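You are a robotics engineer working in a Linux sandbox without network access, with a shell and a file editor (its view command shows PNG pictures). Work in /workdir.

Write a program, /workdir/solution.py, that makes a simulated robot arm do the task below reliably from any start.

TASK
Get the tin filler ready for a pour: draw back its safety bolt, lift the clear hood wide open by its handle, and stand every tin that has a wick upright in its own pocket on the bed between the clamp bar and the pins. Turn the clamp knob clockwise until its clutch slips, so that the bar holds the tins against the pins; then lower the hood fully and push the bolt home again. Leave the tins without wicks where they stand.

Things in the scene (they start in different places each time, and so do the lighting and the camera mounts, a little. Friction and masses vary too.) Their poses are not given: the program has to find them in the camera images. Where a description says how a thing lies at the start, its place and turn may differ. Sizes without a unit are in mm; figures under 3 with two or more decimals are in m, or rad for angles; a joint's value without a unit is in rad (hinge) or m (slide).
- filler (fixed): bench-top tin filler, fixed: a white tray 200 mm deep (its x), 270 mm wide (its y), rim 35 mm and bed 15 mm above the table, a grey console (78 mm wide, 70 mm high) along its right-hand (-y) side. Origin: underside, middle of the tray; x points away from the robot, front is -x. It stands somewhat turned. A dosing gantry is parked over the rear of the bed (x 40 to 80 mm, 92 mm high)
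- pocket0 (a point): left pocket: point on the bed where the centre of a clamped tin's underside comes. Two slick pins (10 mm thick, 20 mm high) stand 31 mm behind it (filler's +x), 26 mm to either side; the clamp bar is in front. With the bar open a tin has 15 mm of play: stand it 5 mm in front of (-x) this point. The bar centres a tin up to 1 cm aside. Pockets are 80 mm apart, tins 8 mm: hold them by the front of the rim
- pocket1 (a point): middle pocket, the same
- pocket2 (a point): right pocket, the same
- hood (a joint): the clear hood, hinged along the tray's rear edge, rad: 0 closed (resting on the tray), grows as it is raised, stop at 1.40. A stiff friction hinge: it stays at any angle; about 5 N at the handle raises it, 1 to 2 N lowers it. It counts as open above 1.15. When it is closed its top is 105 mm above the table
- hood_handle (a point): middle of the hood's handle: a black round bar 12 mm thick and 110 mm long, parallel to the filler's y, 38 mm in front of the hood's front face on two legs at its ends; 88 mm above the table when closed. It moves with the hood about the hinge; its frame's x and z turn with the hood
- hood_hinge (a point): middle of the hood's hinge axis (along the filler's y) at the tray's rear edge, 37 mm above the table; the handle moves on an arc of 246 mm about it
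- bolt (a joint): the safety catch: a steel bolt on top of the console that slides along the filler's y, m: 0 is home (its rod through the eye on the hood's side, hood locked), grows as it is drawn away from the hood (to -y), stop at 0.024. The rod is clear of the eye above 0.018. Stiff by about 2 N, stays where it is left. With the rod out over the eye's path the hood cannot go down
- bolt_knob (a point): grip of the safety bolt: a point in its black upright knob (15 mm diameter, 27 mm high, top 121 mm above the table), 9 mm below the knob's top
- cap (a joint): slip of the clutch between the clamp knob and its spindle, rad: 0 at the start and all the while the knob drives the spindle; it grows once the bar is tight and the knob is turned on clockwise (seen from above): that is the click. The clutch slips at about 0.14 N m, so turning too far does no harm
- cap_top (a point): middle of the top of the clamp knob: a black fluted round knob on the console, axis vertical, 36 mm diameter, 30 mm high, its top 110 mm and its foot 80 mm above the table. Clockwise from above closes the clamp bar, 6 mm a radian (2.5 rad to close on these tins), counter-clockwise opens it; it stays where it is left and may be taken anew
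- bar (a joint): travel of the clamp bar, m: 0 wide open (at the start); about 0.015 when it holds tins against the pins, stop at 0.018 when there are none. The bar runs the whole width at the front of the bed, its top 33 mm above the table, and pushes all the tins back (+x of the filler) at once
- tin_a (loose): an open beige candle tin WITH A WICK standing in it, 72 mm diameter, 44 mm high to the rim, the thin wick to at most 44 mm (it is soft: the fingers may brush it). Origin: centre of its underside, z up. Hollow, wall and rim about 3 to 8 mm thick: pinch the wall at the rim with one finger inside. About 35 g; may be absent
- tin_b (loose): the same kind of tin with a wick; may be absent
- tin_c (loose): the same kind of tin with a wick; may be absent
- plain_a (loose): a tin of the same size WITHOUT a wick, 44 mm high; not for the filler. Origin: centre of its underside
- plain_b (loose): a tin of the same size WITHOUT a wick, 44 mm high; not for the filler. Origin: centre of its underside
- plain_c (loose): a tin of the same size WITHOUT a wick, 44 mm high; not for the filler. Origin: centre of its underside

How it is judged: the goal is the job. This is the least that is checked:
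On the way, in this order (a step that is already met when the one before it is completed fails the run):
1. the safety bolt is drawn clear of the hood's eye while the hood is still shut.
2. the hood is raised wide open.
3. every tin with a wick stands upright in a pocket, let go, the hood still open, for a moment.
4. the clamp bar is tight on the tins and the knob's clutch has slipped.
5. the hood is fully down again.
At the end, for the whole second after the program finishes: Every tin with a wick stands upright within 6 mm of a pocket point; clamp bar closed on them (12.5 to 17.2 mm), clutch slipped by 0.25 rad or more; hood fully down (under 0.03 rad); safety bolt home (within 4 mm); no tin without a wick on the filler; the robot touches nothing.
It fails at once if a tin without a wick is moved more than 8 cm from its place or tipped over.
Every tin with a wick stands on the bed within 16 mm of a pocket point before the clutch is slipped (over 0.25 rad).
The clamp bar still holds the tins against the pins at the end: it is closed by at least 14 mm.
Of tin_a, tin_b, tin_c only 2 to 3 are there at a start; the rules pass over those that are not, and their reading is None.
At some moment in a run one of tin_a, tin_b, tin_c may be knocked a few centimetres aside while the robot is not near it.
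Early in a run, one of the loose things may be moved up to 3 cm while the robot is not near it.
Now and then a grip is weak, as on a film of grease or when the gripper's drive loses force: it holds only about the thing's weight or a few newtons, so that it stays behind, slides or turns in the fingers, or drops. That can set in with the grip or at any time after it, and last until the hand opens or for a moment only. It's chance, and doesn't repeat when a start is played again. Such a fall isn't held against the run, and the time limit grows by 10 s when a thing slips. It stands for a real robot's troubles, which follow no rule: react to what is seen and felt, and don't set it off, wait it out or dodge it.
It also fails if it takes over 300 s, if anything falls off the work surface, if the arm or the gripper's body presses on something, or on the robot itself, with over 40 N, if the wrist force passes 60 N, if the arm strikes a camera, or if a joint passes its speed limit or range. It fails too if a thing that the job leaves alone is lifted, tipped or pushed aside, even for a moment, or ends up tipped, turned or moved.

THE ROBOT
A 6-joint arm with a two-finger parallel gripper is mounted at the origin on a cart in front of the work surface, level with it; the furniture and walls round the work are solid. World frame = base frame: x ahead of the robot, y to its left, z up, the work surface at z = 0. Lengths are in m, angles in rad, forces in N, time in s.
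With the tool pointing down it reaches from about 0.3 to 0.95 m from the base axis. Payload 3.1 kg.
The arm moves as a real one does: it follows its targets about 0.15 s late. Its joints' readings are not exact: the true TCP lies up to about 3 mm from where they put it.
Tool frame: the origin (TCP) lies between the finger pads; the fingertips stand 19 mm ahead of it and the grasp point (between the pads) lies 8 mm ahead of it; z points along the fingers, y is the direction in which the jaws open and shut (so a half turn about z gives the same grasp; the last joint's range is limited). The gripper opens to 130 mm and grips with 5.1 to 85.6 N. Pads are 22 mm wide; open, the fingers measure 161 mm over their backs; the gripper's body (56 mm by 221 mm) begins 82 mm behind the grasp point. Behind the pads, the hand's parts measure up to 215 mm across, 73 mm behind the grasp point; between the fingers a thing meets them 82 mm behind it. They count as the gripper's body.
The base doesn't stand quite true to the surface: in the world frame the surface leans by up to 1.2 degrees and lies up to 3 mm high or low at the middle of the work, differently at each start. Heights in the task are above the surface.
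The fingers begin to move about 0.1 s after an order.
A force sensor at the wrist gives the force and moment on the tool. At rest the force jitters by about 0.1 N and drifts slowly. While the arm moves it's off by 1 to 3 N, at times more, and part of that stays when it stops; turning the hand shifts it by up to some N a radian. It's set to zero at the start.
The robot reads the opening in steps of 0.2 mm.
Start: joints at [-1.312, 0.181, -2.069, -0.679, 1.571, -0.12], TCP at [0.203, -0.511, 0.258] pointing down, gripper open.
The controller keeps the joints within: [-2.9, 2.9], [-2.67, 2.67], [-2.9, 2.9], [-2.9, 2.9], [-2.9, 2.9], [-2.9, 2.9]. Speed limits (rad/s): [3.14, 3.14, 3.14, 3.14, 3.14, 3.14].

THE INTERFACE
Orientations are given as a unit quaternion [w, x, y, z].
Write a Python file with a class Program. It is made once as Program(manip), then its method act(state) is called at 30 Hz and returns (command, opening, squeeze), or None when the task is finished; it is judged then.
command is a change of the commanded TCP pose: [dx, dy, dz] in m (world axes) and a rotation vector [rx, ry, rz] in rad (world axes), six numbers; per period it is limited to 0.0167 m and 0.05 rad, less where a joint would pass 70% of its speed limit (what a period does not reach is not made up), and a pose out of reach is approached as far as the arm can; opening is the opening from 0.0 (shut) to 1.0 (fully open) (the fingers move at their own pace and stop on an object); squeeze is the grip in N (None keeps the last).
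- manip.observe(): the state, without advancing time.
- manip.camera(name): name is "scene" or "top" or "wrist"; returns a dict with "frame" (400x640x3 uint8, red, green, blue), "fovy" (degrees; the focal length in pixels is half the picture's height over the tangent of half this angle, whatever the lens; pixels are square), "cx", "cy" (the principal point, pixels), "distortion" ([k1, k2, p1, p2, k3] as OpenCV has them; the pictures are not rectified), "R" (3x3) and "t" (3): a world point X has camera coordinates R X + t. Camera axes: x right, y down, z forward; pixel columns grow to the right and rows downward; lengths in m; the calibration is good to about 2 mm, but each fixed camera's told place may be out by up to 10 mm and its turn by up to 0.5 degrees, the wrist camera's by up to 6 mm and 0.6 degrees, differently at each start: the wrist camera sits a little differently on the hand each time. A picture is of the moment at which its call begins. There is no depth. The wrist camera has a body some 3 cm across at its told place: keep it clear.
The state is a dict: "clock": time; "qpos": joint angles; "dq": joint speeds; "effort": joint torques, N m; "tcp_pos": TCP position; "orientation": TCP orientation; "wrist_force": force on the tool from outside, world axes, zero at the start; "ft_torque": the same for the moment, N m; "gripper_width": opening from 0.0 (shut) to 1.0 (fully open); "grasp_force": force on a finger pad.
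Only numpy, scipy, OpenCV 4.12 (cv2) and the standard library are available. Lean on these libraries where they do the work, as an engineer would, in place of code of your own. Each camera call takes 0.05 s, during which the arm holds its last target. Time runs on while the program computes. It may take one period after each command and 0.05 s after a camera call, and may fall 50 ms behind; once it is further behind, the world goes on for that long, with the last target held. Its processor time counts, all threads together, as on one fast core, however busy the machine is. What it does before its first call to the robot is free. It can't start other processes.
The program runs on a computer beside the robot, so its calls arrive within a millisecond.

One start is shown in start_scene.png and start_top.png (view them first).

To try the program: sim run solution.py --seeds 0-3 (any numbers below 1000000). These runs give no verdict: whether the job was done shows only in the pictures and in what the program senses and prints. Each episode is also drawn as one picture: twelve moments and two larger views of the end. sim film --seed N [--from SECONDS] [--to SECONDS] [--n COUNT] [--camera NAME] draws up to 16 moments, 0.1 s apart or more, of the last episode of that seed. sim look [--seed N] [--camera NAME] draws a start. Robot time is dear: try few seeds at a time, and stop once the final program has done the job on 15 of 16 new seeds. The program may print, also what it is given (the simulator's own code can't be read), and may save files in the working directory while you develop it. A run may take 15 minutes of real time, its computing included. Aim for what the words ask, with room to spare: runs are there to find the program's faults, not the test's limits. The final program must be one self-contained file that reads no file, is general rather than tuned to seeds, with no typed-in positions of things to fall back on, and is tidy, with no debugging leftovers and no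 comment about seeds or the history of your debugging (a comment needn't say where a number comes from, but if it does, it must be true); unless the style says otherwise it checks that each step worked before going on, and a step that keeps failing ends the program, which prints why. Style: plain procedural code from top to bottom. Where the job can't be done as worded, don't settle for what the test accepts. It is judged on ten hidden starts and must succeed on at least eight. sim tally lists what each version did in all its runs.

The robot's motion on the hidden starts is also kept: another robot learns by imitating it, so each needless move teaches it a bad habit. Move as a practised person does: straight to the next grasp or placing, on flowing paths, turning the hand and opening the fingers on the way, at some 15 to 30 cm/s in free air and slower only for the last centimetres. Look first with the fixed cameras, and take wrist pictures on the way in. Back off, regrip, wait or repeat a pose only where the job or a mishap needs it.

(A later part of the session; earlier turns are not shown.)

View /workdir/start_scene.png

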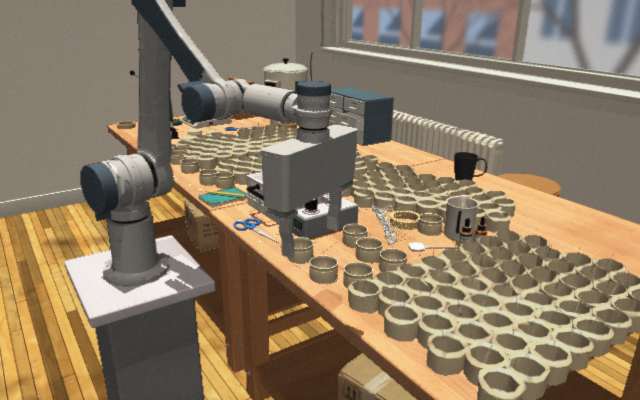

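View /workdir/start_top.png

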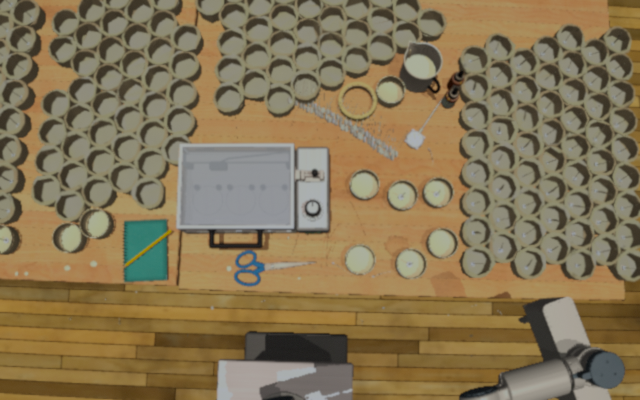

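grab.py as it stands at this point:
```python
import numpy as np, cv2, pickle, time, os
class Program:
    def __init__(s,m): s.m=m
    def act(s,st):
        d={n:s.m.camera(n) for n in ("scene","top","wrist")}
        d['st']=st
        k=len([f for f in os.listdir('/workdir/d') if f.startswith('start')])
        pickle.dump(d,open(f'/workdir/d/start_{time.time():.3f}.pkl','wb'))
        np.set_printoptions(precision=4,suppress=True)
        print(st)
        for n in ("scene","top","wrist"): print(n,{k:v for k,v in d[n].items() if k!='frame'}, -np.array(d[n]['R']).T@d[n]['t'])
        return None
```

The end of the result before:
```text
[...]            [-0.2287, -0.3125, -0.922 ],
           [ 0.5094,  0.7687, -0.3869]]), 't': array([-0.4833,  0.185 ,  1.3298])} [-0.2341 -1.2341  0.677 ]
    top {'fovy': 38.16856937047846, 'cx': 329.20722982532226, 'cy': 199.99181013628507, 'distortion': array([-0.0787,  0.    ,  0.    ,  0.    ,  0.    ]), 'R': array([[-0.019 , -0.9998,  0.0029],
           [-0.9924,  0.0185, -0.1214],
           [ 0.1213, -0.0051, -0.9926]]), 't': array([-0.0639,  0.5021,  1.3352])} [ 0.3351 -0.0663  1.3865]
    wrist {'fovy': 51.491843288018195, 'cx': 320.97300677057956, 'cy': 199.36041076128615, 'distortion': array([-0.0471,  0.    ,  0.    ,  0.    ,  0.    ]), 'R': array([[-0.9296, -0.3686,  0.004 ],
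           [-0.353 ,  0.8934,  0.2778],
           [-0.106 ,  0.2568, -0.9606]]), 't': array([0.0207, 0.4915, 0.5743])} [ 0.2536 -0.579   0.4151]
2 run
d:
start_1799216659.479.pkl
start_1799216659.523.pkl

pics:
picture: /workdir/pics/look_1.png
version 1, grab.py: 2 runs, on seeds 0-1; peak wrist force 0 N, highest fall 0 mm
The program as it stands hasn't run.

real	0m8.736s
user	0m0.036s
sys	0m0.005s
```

```bash
cd /workdir; sim run grab.py --seeds 2-13 | grep -c ran; cat > v.py <<'E'
import glob,pickle,cv2,numpy as np
fs=sorted(glob.glob('d/start_*'))
ims=[];sc=[]
for f in fs:
    d=pickle.load(open(f,'rb'))
    ims.append(cv2.resize(d['top']['frame'][90:310,140:520,::-1],None,fx=1.7,fy=1.7,interpolation=cv2.INTER_CUBIC))
cv2.imwrite('a.png',np.vstack([np.hstack(ims[i:i+3]) for i in range(0,12,3)]))
d=pickle.load(open(fs[0],'rb'))
cv2.imwrite('b.png',cv2.resize(d['top']['frame'][110:300,160:480,::-1],None,fx=5,fy=5,interpolation=cv2.INTER_CUBIC))
cv2.imwrite('c.png',np.vstack([cv2.resize(d['scene']['frame'][130:330,180:500,::-1],None,fx=4,fy=4,interpolation=cv2.INTER_CUBIC),cv2.resize(d['wrist']['frame'][...,::-1],None,fx=2,fy=2)]))
E
python3 v.py
```

View /workdir/a.png

View /workdir/b.png

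View /workdir/c.png

```text
12
```

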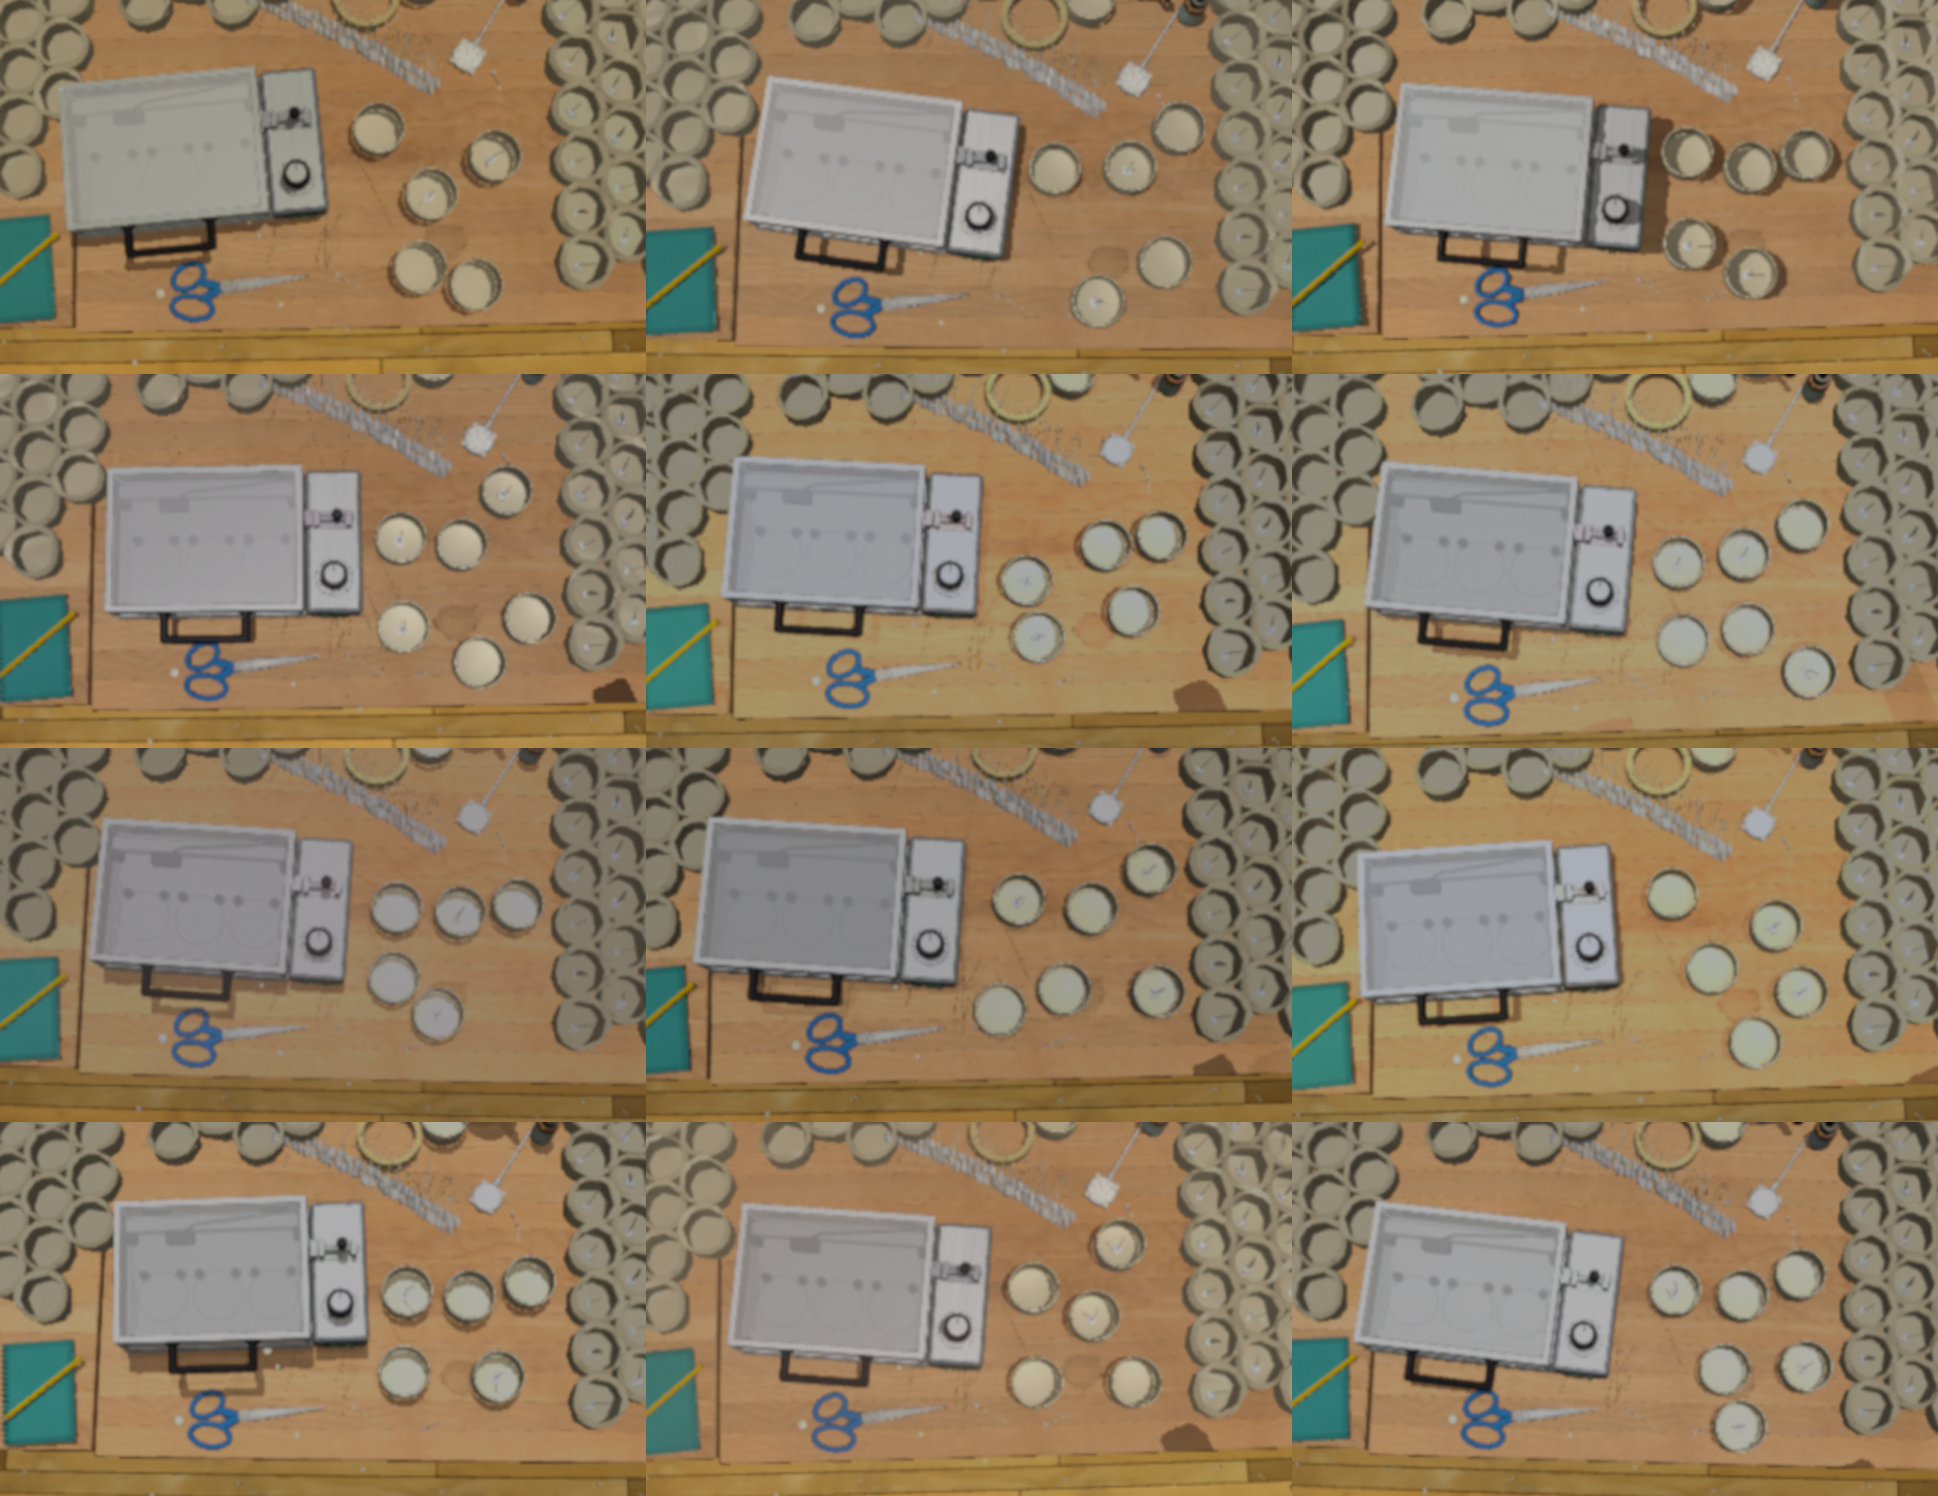

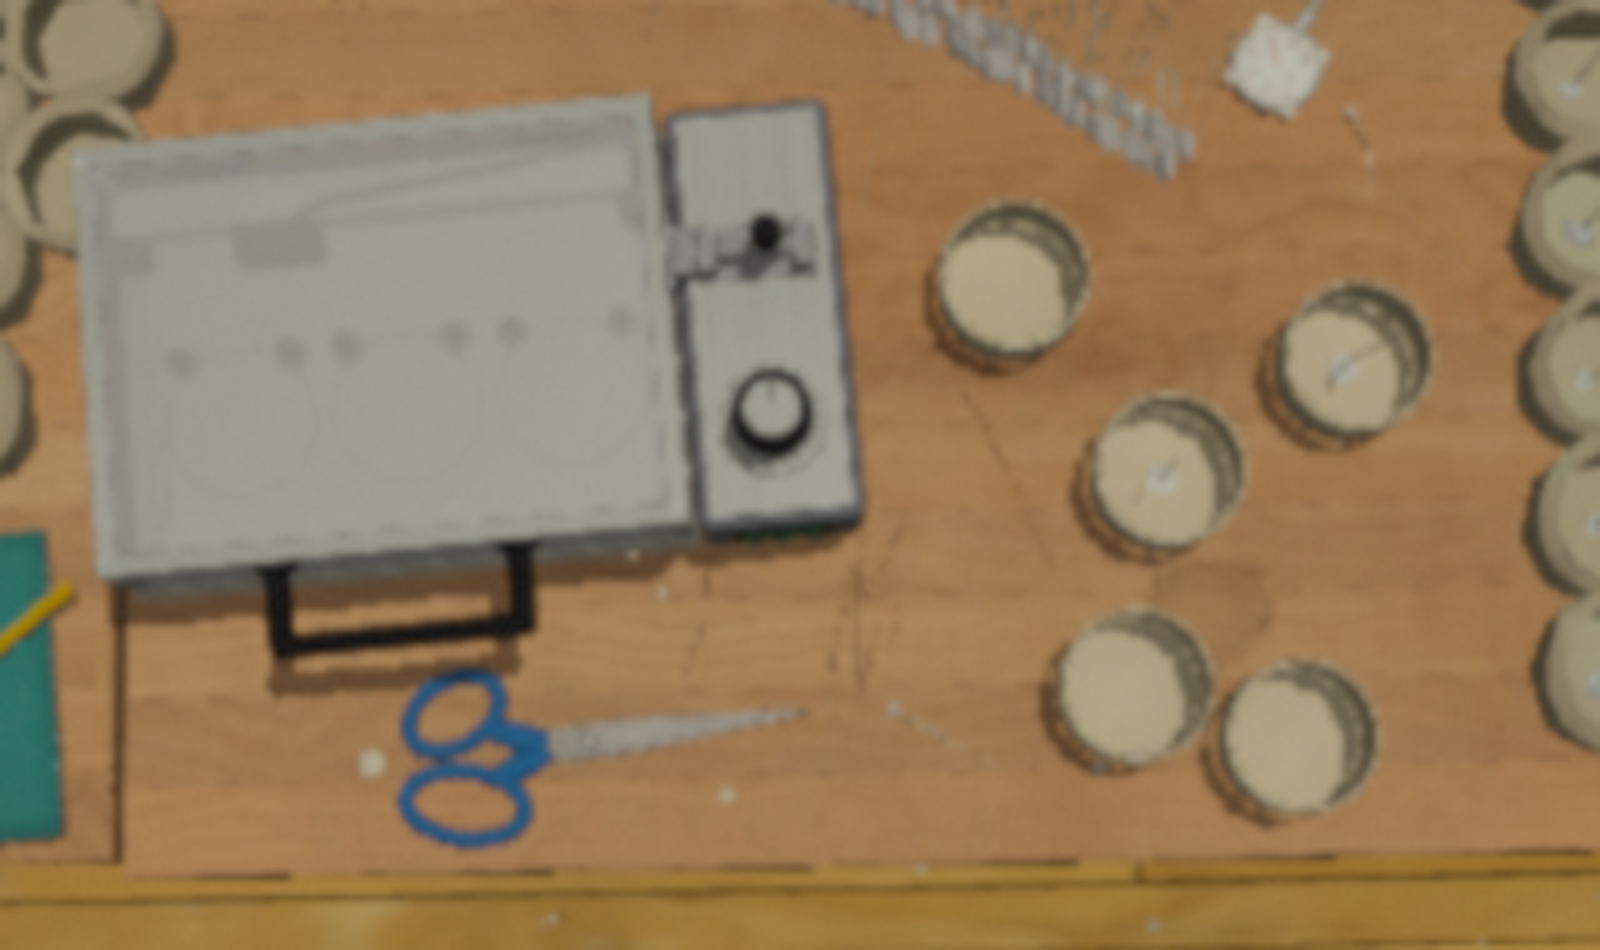

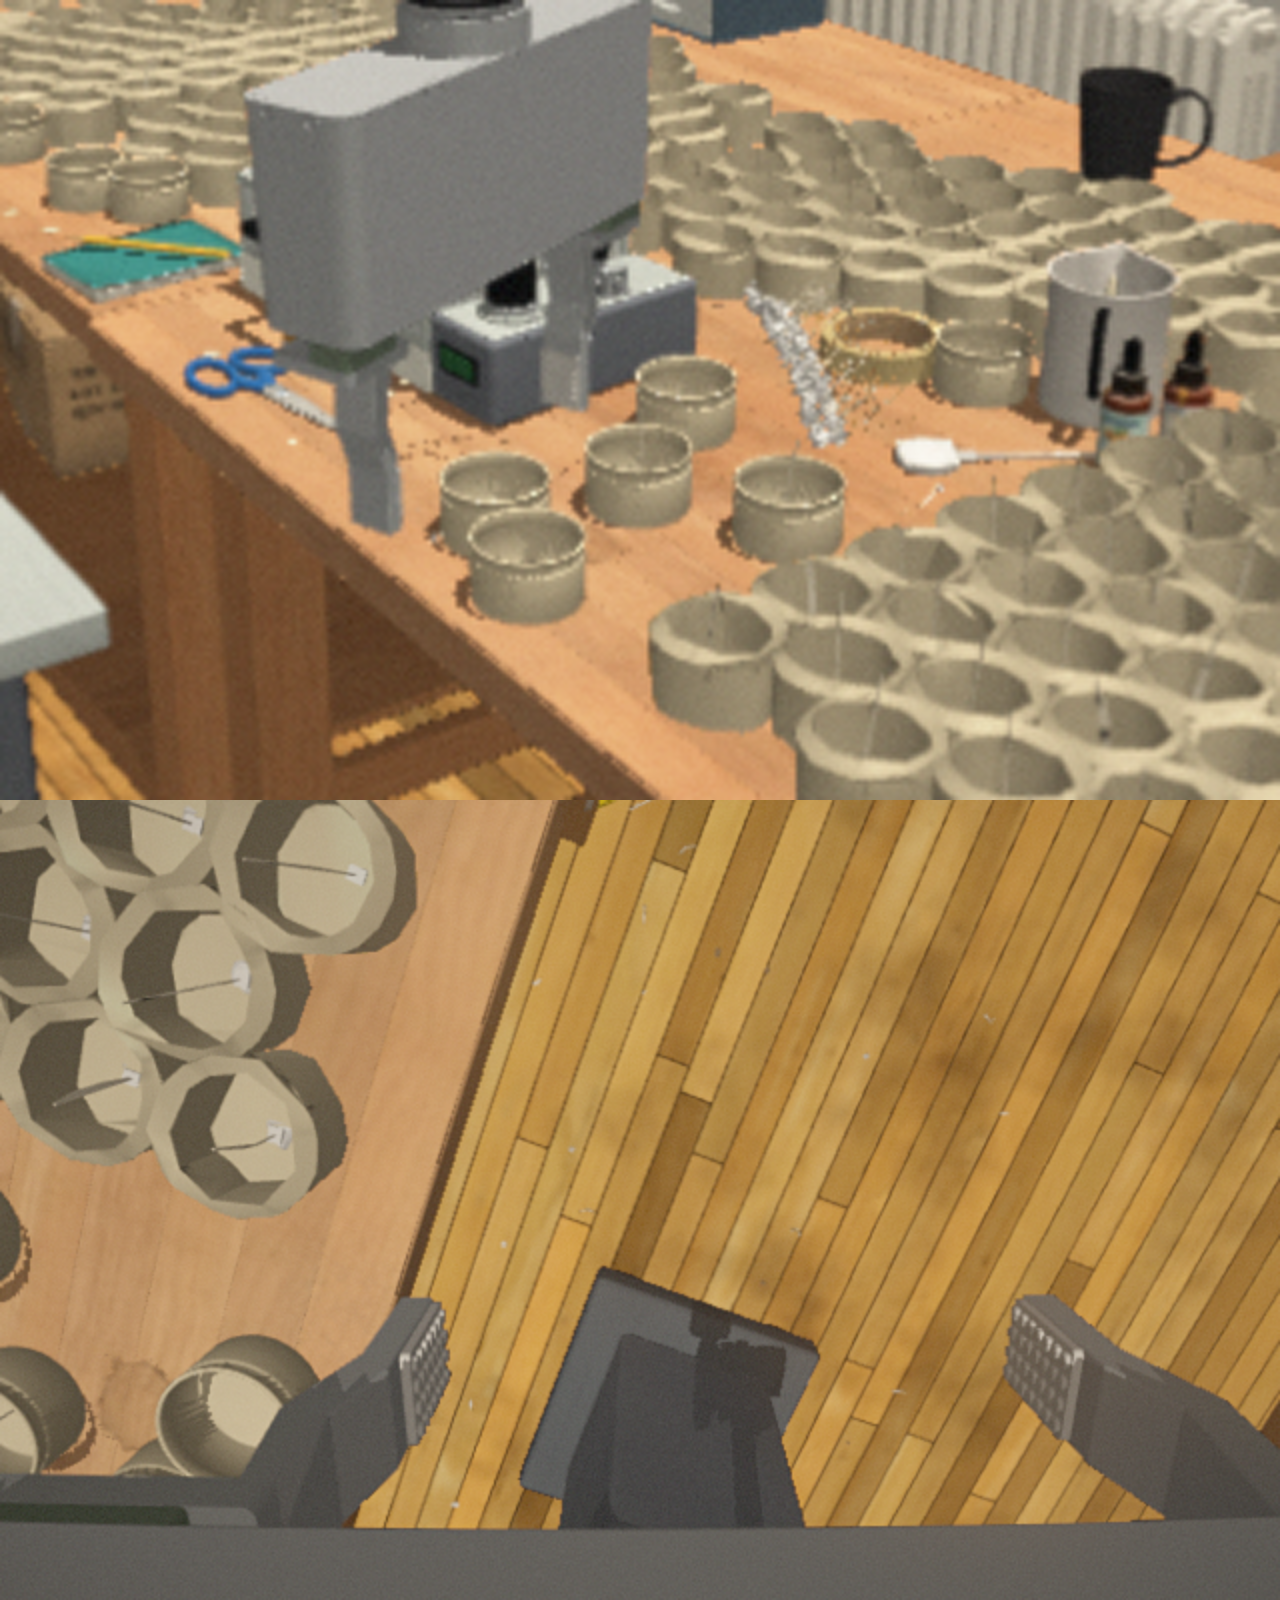

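```bash
cd /workdir; cat > survey.py <<'E'
import numpy as np, cv2, pickle, time
from scipy.spatial.transform import Rotation as Ro
def rot(q): return Ro.from_quat(q,scalar_first=True)
def down(yaw,tilt=0): return Ro.from_euler('y',-tilt)*Ro.from_euler('z',yaw)*Ro.from_euler('x',np.pi)
class Program:
    def __init__(s,m): s.m=m; s.g=s.run(); s.log=[]; s.pics=[]; s.op=1
    def act(s,st):
        s.st=st
        r=next(s.g,None)
        s.log.append((st,s.p.copy(),s.R.as_quat()))
        if r is None: pickle.dump((s.log,s.pics),open(f'/workdir/d/sv_{time.time():.3f}.pkl','wb'))
        return r
    def pic(s,n='wrist'):
        st=s.m.observe(); c=s.m.camera(n); c['st']=st; c['name']=n; s.pics.append(c)
    def go(s,p,R,T,mid=False):
        p0,R0=s.p.copy(),s.R; n=int(T*30); rv=(R*R0.inv()).as_rotvec()
        for i in range(1,n+1):
            u=i/n;u=u*u*(3-2*u)
            pn=p0+(np.array(p)-p0)*u;Rn=Ro.from_rotvec(rv*u)*R0
            c=np.r_[pn-s.p,(Rn*s.R.inv()).as_rotvec()];s.p,s.R=pn,Rn
            yield c,s.op,20
            if mid and i==n//2: s.pic()
        for i in range(15): yield np.zeros(6),s.op,20
        s.pic()
    def run(s):
        s.p=s.st['tcp_pos'].copy();s.R=rot(s.st['orientation'])
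        s.pic('top');s.pic()
        h=np.pi/2
        yield from s.go([.46,-.27,.24],down(-h),2,1)
        yield from s.go([.55,-.08,.22],down(-h),1.2,1)
        s.op=.3
        yield from s.go([.56,-.06,.16],down(-h),1)
        yield from s.go([.47,.12,.2],down(-h),1.3,1)
        yield from s.go([.41,.10,.16],down(-h,.45),1.3)
        s.pic('scene')
        yield from s.go([.63,.08,.29],down(-h,-.5),2)
        s.pic('scene')
        s.op=0
        yield from s.go([.50,-.02,.2],down(0),2)
        s.op=.6
        yield from s.go([.53,-.1,.2],down(h),2,1)
E
sim run survey.py --seeds 0-2; cat > v.py <<'E'
import glob,pickle,cv2,numpy as np
from scipy.spatial.transform import Rotation as Ro
np.set_printoptions(precision=4,suppress=True,linewidth=200)
def mount(c,st):
    R=Ro.from_quat(st['orientation'],scalar_first=True).as_matrix()
    return R.T@(-c['R'].T@c['t']-st['tcp_pos']),Ro.from_matrix(R.T@c['R'].T).as_rotvec()
for f in sorted(glob.glob('d/start_*'))[:5]:
    d=pickle.load(open(f,'rb')); print(mount(d['wrist'],d['st']))
for k,f in enumerate(sorted(glob.glob('d/sv_*'))):
    log,pics=pickle.load(open(f,'rb'))
    print(f)
    for c in pics:
        if c['name']=='wrist': print(c['st']['clock'],mount(c,c['st']),c['st']['qpos'])
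    ims=[c['frame'][...,::-1] for c in pics]; ims+=[ims[0]*0]*(-len(ims)%3)
    cv2.imwrite(f'a{k}.png',np.vstack([np.hstack(ims[i:i+3]) for i in range(0,len(ims),3)]))
for st,p,q in log[:260:4]: print(round(st['clock'],3),p,(st['tcp_pos']-p)*1000,st['wrist_force'],round(st['gripper_width'],3))
E
python3 v.py
```

View /workdir/a0.png

```text
seed 0: ran (18.9 s)
  peaks (forces smoothed over 0.04 s; joint_speed as a share of its limit): {'wrist_N': 3.45, 'joint_speed': 0.66}
seed 1: ran (18.9 s)
  peaks (forces smoothed over 0.04 s; joint_speed as a share of its limit): {'wrist_N': 3.09, 'joint_speed': 0.67}
seed 2: ran (18.9 s)
  peaks (forces smoothed over 0.04 s; joint_speed as a share of its limit): {'wrist_N': 3.56, 'joint_speed': 0.67}
seed 0 drawn, picture: /workdir/pics/film_17_0.png
seed 1 drawn, picture: /workdir/pics/film_17_1.png
seed 2 drawn, picture: /workdir/pics/film_17_2.png
3 run
(array([ 0.0819, -0.0226, -0.1584]), array([-0.22  , -0.2174,  1.5598]))
(array([ 0.0819, -0.0226, -0.1583]), array([-0.22  , -0.2175,  1.5598]))
(array([ 0.0819, -0.0226, -0.1584]), array([-0.22  , -0.2174,  1.5598]))
(array([ 0.0819, -0.0226, -0.1584]), array([-0.22  , -0.2174,  1.5598]))
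(array([ 0.0819, -0.0226, -0.1583]), array([-0.2201, -0.2175,  1.5598]))
d/sv_1799216774.496.pkl
0.05 (array([ 0.0819, -0.0226, -0.1583]), array([-0.22  , -0.2175,  1.5598])) [-1.3106  0.1848 -2.0734 -0.6769  1.5723 -0.1201]
1.1 (array([ 0.0819, -0.0226, -0.1584]), array([-0.22  , -0.2174,  1.5598])) [-1.0656  0.1253 -2.1624 -0.7178  1.5675  0.2815]
2.65 (array([ 0.0819, -0.0226, -0.1584]), array([-0.2199, -0.2175,  1.5598])) [-0.6549  0.1718 -2.133  -0.7378  1.5612  0.9177]
3.3 (array([ 0.0819, -0.0227, -0.1584]), array([-0.2199, -0.2174,  1.5597])) [-0.5242  0.1805 -2.1438 -0.7588  1.5575  1.0492]
4.45 (array([ 0.0819, -0.0226, -0.1584]), array([-0.2199, -0.2174,  1.5598])) [-0.2639  0.2457 -2.1065 -0.7813  1.5603  1.3085]
6.0 (array([ 0.0819, -0.0226, -0.1584]), array([-0.22  , -0.2174,  1.5598])) [-0.2246  0.3736 -2.1643 -0.967   1.5601  1.3478]
6.6833 (array([ 0.0819, -0.0226, -0.1584]), array([-0.22  , -0.2174,  1.5598])) [-0.1263  0.2954 -2.2362 -0.9618  1.5597  1.4463]
7.9 (array([ 0.0819, -0.0226, -0.1584]), array([-0.22  , -0.2175,  1.5598])) [ 0.1127  0.1574 -2.3132 -0.8958  1.561   1.6854]
9.75 (array([ 0.0819, -0.0226, -0.1584]), array([-0.22  , -0.2174,  1.5597])) [ 0.1073  0.696  -2.8937 -2.4649  1.5146  1.6689]
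12.35 (array([ 0.0819, -0.0226, -0.1584]), array([-0.2199, -0.2174,  1.5598])) [ 0.0186  0.5125 -1.2496  0.3124  1.5692  1.5886]
14.95 (array([ 0.0819, -0.0226, -0.1583]), array([-0.22  , -0.2175,  1.5598])) [-0.1765  0.1861 -2.2863 -0.9122  1.5699 -0.177 ]
16.0 (array([ 0.0819, -0.0226, -0.1584]), array([-0.22  , -0.2174,  1.5599])) [-0.2372  0.2074 -2.2543 -0.9027  1.5768 -0.8548]
17.55 (array([ 0.0819, -0.0226, -0.1584]), array([-0.22  , -0.2175,  1.5598])) [-0.3185  0.2532 -2.179  -0.8611  1.5812 -1.8879]
d/sv_1799216775.856.pkl
0.05 (array([ 0.0819, -0.0227, -0.1584]), array([-0.2199, -0.2174,  1.5598])) [-1.3136  0.1808 -2.0694 -0.6768  1.568  -0.1202]
1.1 (array([ 0.0819, -0.0226, -0.1584]), array([-0.2199, -0.2174,  1.5598])) [-1.064   0.1261 -2.1625 -0.7202  1.5704  0.2813]
2.65 (array([ 0.0819, -0.0227, -0.1584]), array([-0.2199, -0.2174,  1.5598])) [-0.6553  0.179  -2.1386 -0.7504  1.5666  0.917 ]
3.3 (array([ 0.082 , -0.0226, -0.1584]), array([-0.22  , -0.2174,  1.5599])) [-0.5208  0.1887 -2.1494 -0.7734  1.5682  1.0484]
4.45 (array([ 0.0819, -0.0226, -0.1584]), array([-0.22  , -0.2175,  1.5598])) [-0.2618  0.255  -2.1115 -0.7987  1.5689  1.3074]
6.0 (array([ 0.0819, -0.0226, -0.1584]), array([-0.22  , -0.2174,  1.5598])) [-0.2227  0.3846 -2.1674 -0.9845  1.5693  1.3466]
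6.6833 (array([ 0.0819, -0.0226, -0.1584]), array([-0.22  , -0.2175,  1.5598])) [-0.1241  0.3075 -2.24   -0.983   1.5672  1.445 ]
7.9 (array([ 0.0819, -0.0226, -0.1584]), array([-0.2199, -0.2175,  1.5598])) [ 0.1143  0.1711 -2.3187 -0.921   1.5678  1.6839]
9.75 (array([ 0.0819, -0.0226, -0.1584]), array([-0.22  , -0.2174,  1.5598])) [ 0.1093  0.7325 -2.8937 -2.507   1.5204  1.6677]
12.35 (array([ 0.0819, -0.0226, -0.1584]), array([-0.22  , -0.2174,  1.5598])) [ 0.0203  0.5157 -1.257   0.2965  1.5765  1.5867]
14.95 (array([ 0.0819, -0.0226, -0.1583]), array([-0.22  , -0.2175,  1.5598])) [-0.1738  0.1978 -2.281  -0.9105  1.5733 -0.176 ]
16.0 (array([ 0.0819, -0.0226, -0.1584]), array([-0.22  , -0.2174,  1.5598])) [-0.2266  0.2189 -2.2483 -0.8994  1.576  -0.851 ]
17.55 (array([ 0.0819, -0.0226, -0.1584]), array([-0.22  , -0.2174,  1.5598])) [-0.3091  0.264  -2.1779 -0.8683  1.573  -1.8815]
d/sv_1799216777.123.pkl
0.05 (array([ 0.0819, -0.0226, -0.1583]), array([-0.22  , -0.2175,  1.5598])) [-1.3121  0.1808 -2.0734 -0.6768  1.5736 -0.12  ]
1.1 (array([ 0.0819, -0.0226, -0.1583]), array([-0.22  , -0.2175,  1.5598])) [-1.066   0.1257 -2.1624 -0.7179  1.5672  0.281 ]
2.65 (array([ 0.0819, -0.0226, -0.1584]), array([-0.2199, -0.2174,  1.5598])) [-0.6555  0.1762 -2.1333 -0.7394  1.564   0.9157]
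3.3 (array([ 0.0819, -0.0226, -0.1584]), array([-0.2199, -0.2175,  1.5598])) [-0.5248  0.1851 -2.1442 -0.7611  1.5602  1.047 ]
4.45 (array([ 0.0819, -0.0226, -0.1584]), array([-0.22  , -0.2174,  1.5597])) [-0.2649  0.2502 -2.1072 -0.7848  1.564   1.3059]
6.0 (array([ 0.0819, -0.0226, -0.1584]), array([-0.22  , -0.2174,  1.5598])) [-0.2256  0.3787 -2.1643 -0.9704  1.5638  1.3451]
6.6833 (array([ 0.0819, -0.0226, -0.1584]), array([-0.22  , -0.2174,  1.5599])) [-0.1276  0.3007 -2.2368 -0.9672  1.5634  1.4435]
7.9 (array([ 0.0819, -0.0226, -0.1583]), array([-0.22  , -0.2174,  1.5598])) [ 0.111   0.163  -2.3153 -0.9033  1.5651  1.6821]
9.75 (array([ 0.0819, -0.0226, -0.1584]), array([-0.2199, -0.2175,  1.5598])) [ 0.1047  0.7106 -2.8948 -2.4802  1.5197  1.665 ]
12.35 (array([ 0.0819, -0.0226, -0.1584]), array([-0.22  , -0.2175,  1.5598])) [ 0.0175  0.5148 -1.252   0.3083  1.5728  1.5861]
14.95 (array([ 0.0819, -0.0226, -0.1583]), array([-0.22  , -0.2175,  1.5598])) [-0.1758  0.1916 -2.285  -0.9127  1.5683 -0.1774]
16.0 (array([ 0.0819, -0.0226, -0.1584]), array([-0.22  , -0.2174,  1.5597])) [-0.2351  0.213  -2.2542 -0.9061  1.5733 -0.8542]
17.55 (array([ 0.0819, -0.0226, -0.1584]), array([-0.2201, -0.2174,  1.5598])) [-0.3164  0.2584 -2.1823 -0.8715  1.5779 -1.8874]
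0.0 [ 0.2036 -0.5083  0.2551] [-0.2115 -0.1966  0.0125] [0. 0. 0.] 1.001
0.233 [ 0.2084 -0.5038  0.2548] [-5.0767 -4.6668  0.4156] [-0.1697 -0.1223 -0.1988] 1.001
0.367 [ 0.219  -0.494   0.2542] [-15.1342 -13.8291   2.3919] [-5.6849 -2.4872  0.0762] 1.001
0.5 [ 0.2343 -0.4798  0.2533] [-20.2031 -19.7538   3.1916] [-0.2724 -0.7431 -0.0555] 1.001
0.633 [ 0.2535 -0.4619  0.2522] [-24.8869 -24.5723   3.5535] [-1.0706  0.2244 -0.1213] 1.001
0.767 [ 0.2757 -0.4413  0.2509] [-28.7141 -28.4367   3.8275] [-0.1486 -1.0966 -0.4368] 1.001
0.9 [ 0.2999 -0.4188  0.2494] [-31.4341 -31.2679   4.0677] [ 0.2376 -1.0896  0.3146] 1.001
1.033 [ 0.3253 -0.3952  0.2479] [-33.0765 -32.9934   4.1815] [-0.0465 -0.3705  0.3705] 1.001
1.217 [ 0.3509 -0.3714  0.2464] [-24.9991 -25.8151   3.8231] [-0.5971 -0.4608  0.1025] 1.001
1.35 [ 0.3758 -0.3483  0.245 ] [-31.9459 -32.0152   4.3465] [-1.0304 -0.6424 -1.0586] 1.001
1.483 [ 0.3991 -0.3266  0.2436] [-30.7849 -31.0224   5.4799] [ 0.5175 -0.6643 -0.8139] 1.001
1.617 [ 0.4199 -0.3073  0.2424] [-28.0036 -25.8094   3.7885] [ 0.0275 -0.0731 -0.9694] 1.001
1.75 [ 0.4373 -0.2911  0.2413] [-24.218  -21.6499   3.2817] [ 0.107  -0.6936 -0.2897] 1.001
1.883 [ 0.4503 -0.279   0.2406] [-19.1438 -16.7318   2.9914] [ 0.3046 -0.0612  0.6044] 1.001
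2.017 [ 0.4581 -0.2717  0.2401] [-12.8661 -10.6548   2.6056] [-0.4122  0.5747 -0.1349] 1.001
2.15 [ 0.46 -0.27  0.24] [-5.4219 -4.1405  2.3013] [ 0.1203 -0.0362 -0.2008] 1.001
2.283 [ 0.46 -0.27  0.24] [-1.3475 -1.8514  2.3107] [ 0.2673 -0.1521 -0.0092] 1.001
2.417 [ 0.46 -0.27  0.24] [-0.4161 -2.0165  2.33  ] [-0.3327 -0.2465  0.0682] 1.001
2.55 [ 0.46 -0.27  0.24] [-0.2224 -2.3053  2.319 ] [-0.2229 -0.3386 -0.1408] 1.001
2.733 [ 0.4608 -0.2683  0.2398] [-0.9003 -4.1373  2.481 ] [-0.069  -0.3064 -0.1539] 1.001
2.867 [ 0.4667 -0.2559  0.2385] [ -6.0901 -15.6892   3.8797] [-0.6537 -0.5295 -0.0745] 1.001
3.0 [ 0.477  -0.2342  0.2362] [-11.6209 -30.393    6.6623] [-0.3346 -1.9171  0.9238] 1.001
3.133 [ 0.4902 -0.2061  0.2333] [-15.505  -38.1509   7.1038] [-0.2468 -0.8619  0.3308] 1.001
3.267 [ 0.505 -0.175  0.23 ] [-17.6214 -43.0164   7.621 ] [-0.6007 -0.9752 -0.2503] 1.001
3.45 [ 0.5198 -0.1439  0.2267] [-14.8019 -36.0479   6.8578] [-0.2433 -0.3343  0.7438] 1.001
3.583 [ 0.533  -0.1158  0.2238] [-17.7856 -38.4831   5.2676] [-0.093  -0.5158  0.0413] 1.001
3.717 [ 0.5433 -0.0941  0.2215] [-14.3977 -30.1885   4.5362] [-0.0232  0.0495  0.3968] 1.001
3.85 [ 0.5492 -0.0817  0.2202] [ -9.4745 -19.308    3.3545] [-0.1916  0.41    0.974 ] 1.001
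3.983 [ 0.55 -0.08  0.22] [-3.135  -6.4764  2.3162] [ 0.7715  1.1589 -0.2112] 1.001
4.117 [ 0.55 -0.08  0.22] [-0.6484 -2.4922  2.1704] [-0.0652 -0.2627  0.1898] 1.001
4.25 [ 0.55 -0.08  0.22] [-0.1755 -2.3757  2.2815] [-0.2    -0.4249  0.0737] 1.001
4.383 [ 0.55 -0.08  0.22] [-0.0633 -2.4612  2.3696] [-0.0248 -0.3928  0.2369] 1.001
4.567 [ 0.5503 -0.0794  0.2183] [-0.2936 -3.0633  4.0542] [-0.0216 -0.3018  0.2787] 1.001
4.7 [ 0.5514 -0.0772  0.2117] [-0.384  -5.2101 10.075 ] [-0.3682 -0.6698  0.5745] 0.857
4.833 [ 0.553  -0.0739  0.2017] [-0.1603 -6.994  15.6707] [ 0.2282 -0.1554  0.5631] 0.562
4.967 [ 0.555 -0.07   0.19 ] [-1.4681 -7.6153 17.4303] [-0.7041 -0.6431  0.0843] 0.327
5.1 [ 0.557  -0.0661  0.1783] [-2.0056 -7.6508 17.5101] [ 0.3127 -0.8204 -0.6666] 0.302
5.233 [ 0.5586 -0.0628  0.1683] [-1.9688 -6.9761 15.6558] [-0.0392 -0.1534 -0.4078] 0.3
5.367 [ 0.5597 -0.0606  0.1617] [-1.5192 -5.6415 11.7395] [-0.3121  0.1759 -0.5656] 0.3
5.5 [ 0.56 -0.06  0.16] [-0.6658 -3.7038  5.9876] [-0.6489 -0.278  -0.4107] 0.3
5.633 [ 0.56 -0.06  0.16] [-0.1199 -2.6966  2.9886] [-0.2613 -0.2479 -0.1097] 0.3
5.767 [ 0.56 -0.06  0.16] [ 0.1014 -2.5797  2.6312] [-0.1318 -0.5147  0.2297] 0.3
5.9 [ 0.56 -0.06  0.16] [ 0.1061 -2.5546  2.574 ] [-0.1825 -0.3386  0.1822] 0.3
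6.083 [ 0.5593 -0.0586  0.1603] [ 0.7206 -3.8984  2.1408] [-0.2344 -0.4701  0.0846] 0.3
6.217 [ 0.5543 -0.0485  0.1625] [  5.0603 -12.9017  -0.6671] [ 0.5779 -0.8105 -0.0033] 0.3
6.35 [ 0.5453 -0.0306  0.1665] [  9.4779 -25.4752  -3.6506] [-0.0759  0.0422 -0.1672] 0.3
6.483 [ 0.5335 -0.0071  0.1718] [ 13.9196 -32.1647  -4.5055] [ 0.4727 -0.2134  0.334 ] 0.3
6.617 [0.5202 0.0196 0.1777] [ 17.2159 -36.0465  -4.5302] [-0.0539 -1.7685 -0.5052] 0.3
6.8 [0.5064 0.0472 0.1838] [ 14.8763 -27.4857  -3.055 ] [0.7348 1.0467 0.0572] 0.3
6.933 [0.4933 0.0733 0.1896] [ 16.9051 -35.6794  -4.4369] [ 0.2692 -0.5159  0.7276] 0.3
7.067 [0.4822 0.0957 0.1946] [ 15.4374 -31.0692  -3.7331] [-0.3421 -0.3728  0.0698] 0.3
7.2 [0.4741 0.1119 0.1982] [ 11.7596 -23.4631  -2.1575] [-0.1607 -0.044   0.1174] 0.3
7.333 [0.4702 0.1197 0.1999] [  6.5773 -13.6746   0.0254] [-0.7565  0.6111 -0.2556] 0.3
7.467 [0.47 0.12 0.2 ] [ 1.6499 -4.5911  2.0155] [-0.4352  0.2501  0.1431] 0.3
7.6 [0.47 0.12 0.2 ] [ 0.2768 -2.5576  2.3595] [-0.2421 -0.2723  0.1747] 0.3
7.733 [0.47 0.12 0.2 ] [ 0.1328 -2.522   2.3605] [-0.1421 -0.4853 -0.0981] 0.3
7.867 [0.47 0.12 0.2 ] [ 0.0394 -2.5648  2.3112] [-0.2924 -0.3377 -0.0493] 0.3
8.05 [0.4682 0.1194 0.1988] [ 1.6827 -2.0422  3.4489] [ 0.2737 -0.2608  0.5779] 0.3
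8.183 [0.4635 0.1178 0.1956] [ 4.7259 -0.9253  5.4494] [ 0.3844 -0.6264  0.441 ] 0.3
8.317 [0.4565 0.1155 0.191 ] [7.9619 0.2529 8.2782] [ 0.1298 -0.2407  0.2751] 0.3
8.45 [0.448  0.1127 0.1853] [10.3738  1.2333 10.1417] [ 0.7593 -0.9136 -0.0244] 0.3
8.583 [0.4388 0.1096 0.1792] [11.6802  1.9728 10.6394] [ 0.241  -0.6715 -0.5487] 0.3
8.717 [0.4298 0.1066 0.1732] [11.965   2.4032 10.3722] [ 0.1851 -0.2766 -0.4822] 0.3
8.85 [0.4216 0.1039 0.1678] [11.2503  2.2359  9.4846] [-0.6905 -0.4032  0.429 ] 0.3
8.983 [0.4151 0.1017 0.1634] [9.3837 1.6184 7.9688] [-0.7183 -0.5646  0.3127] 0.3
```

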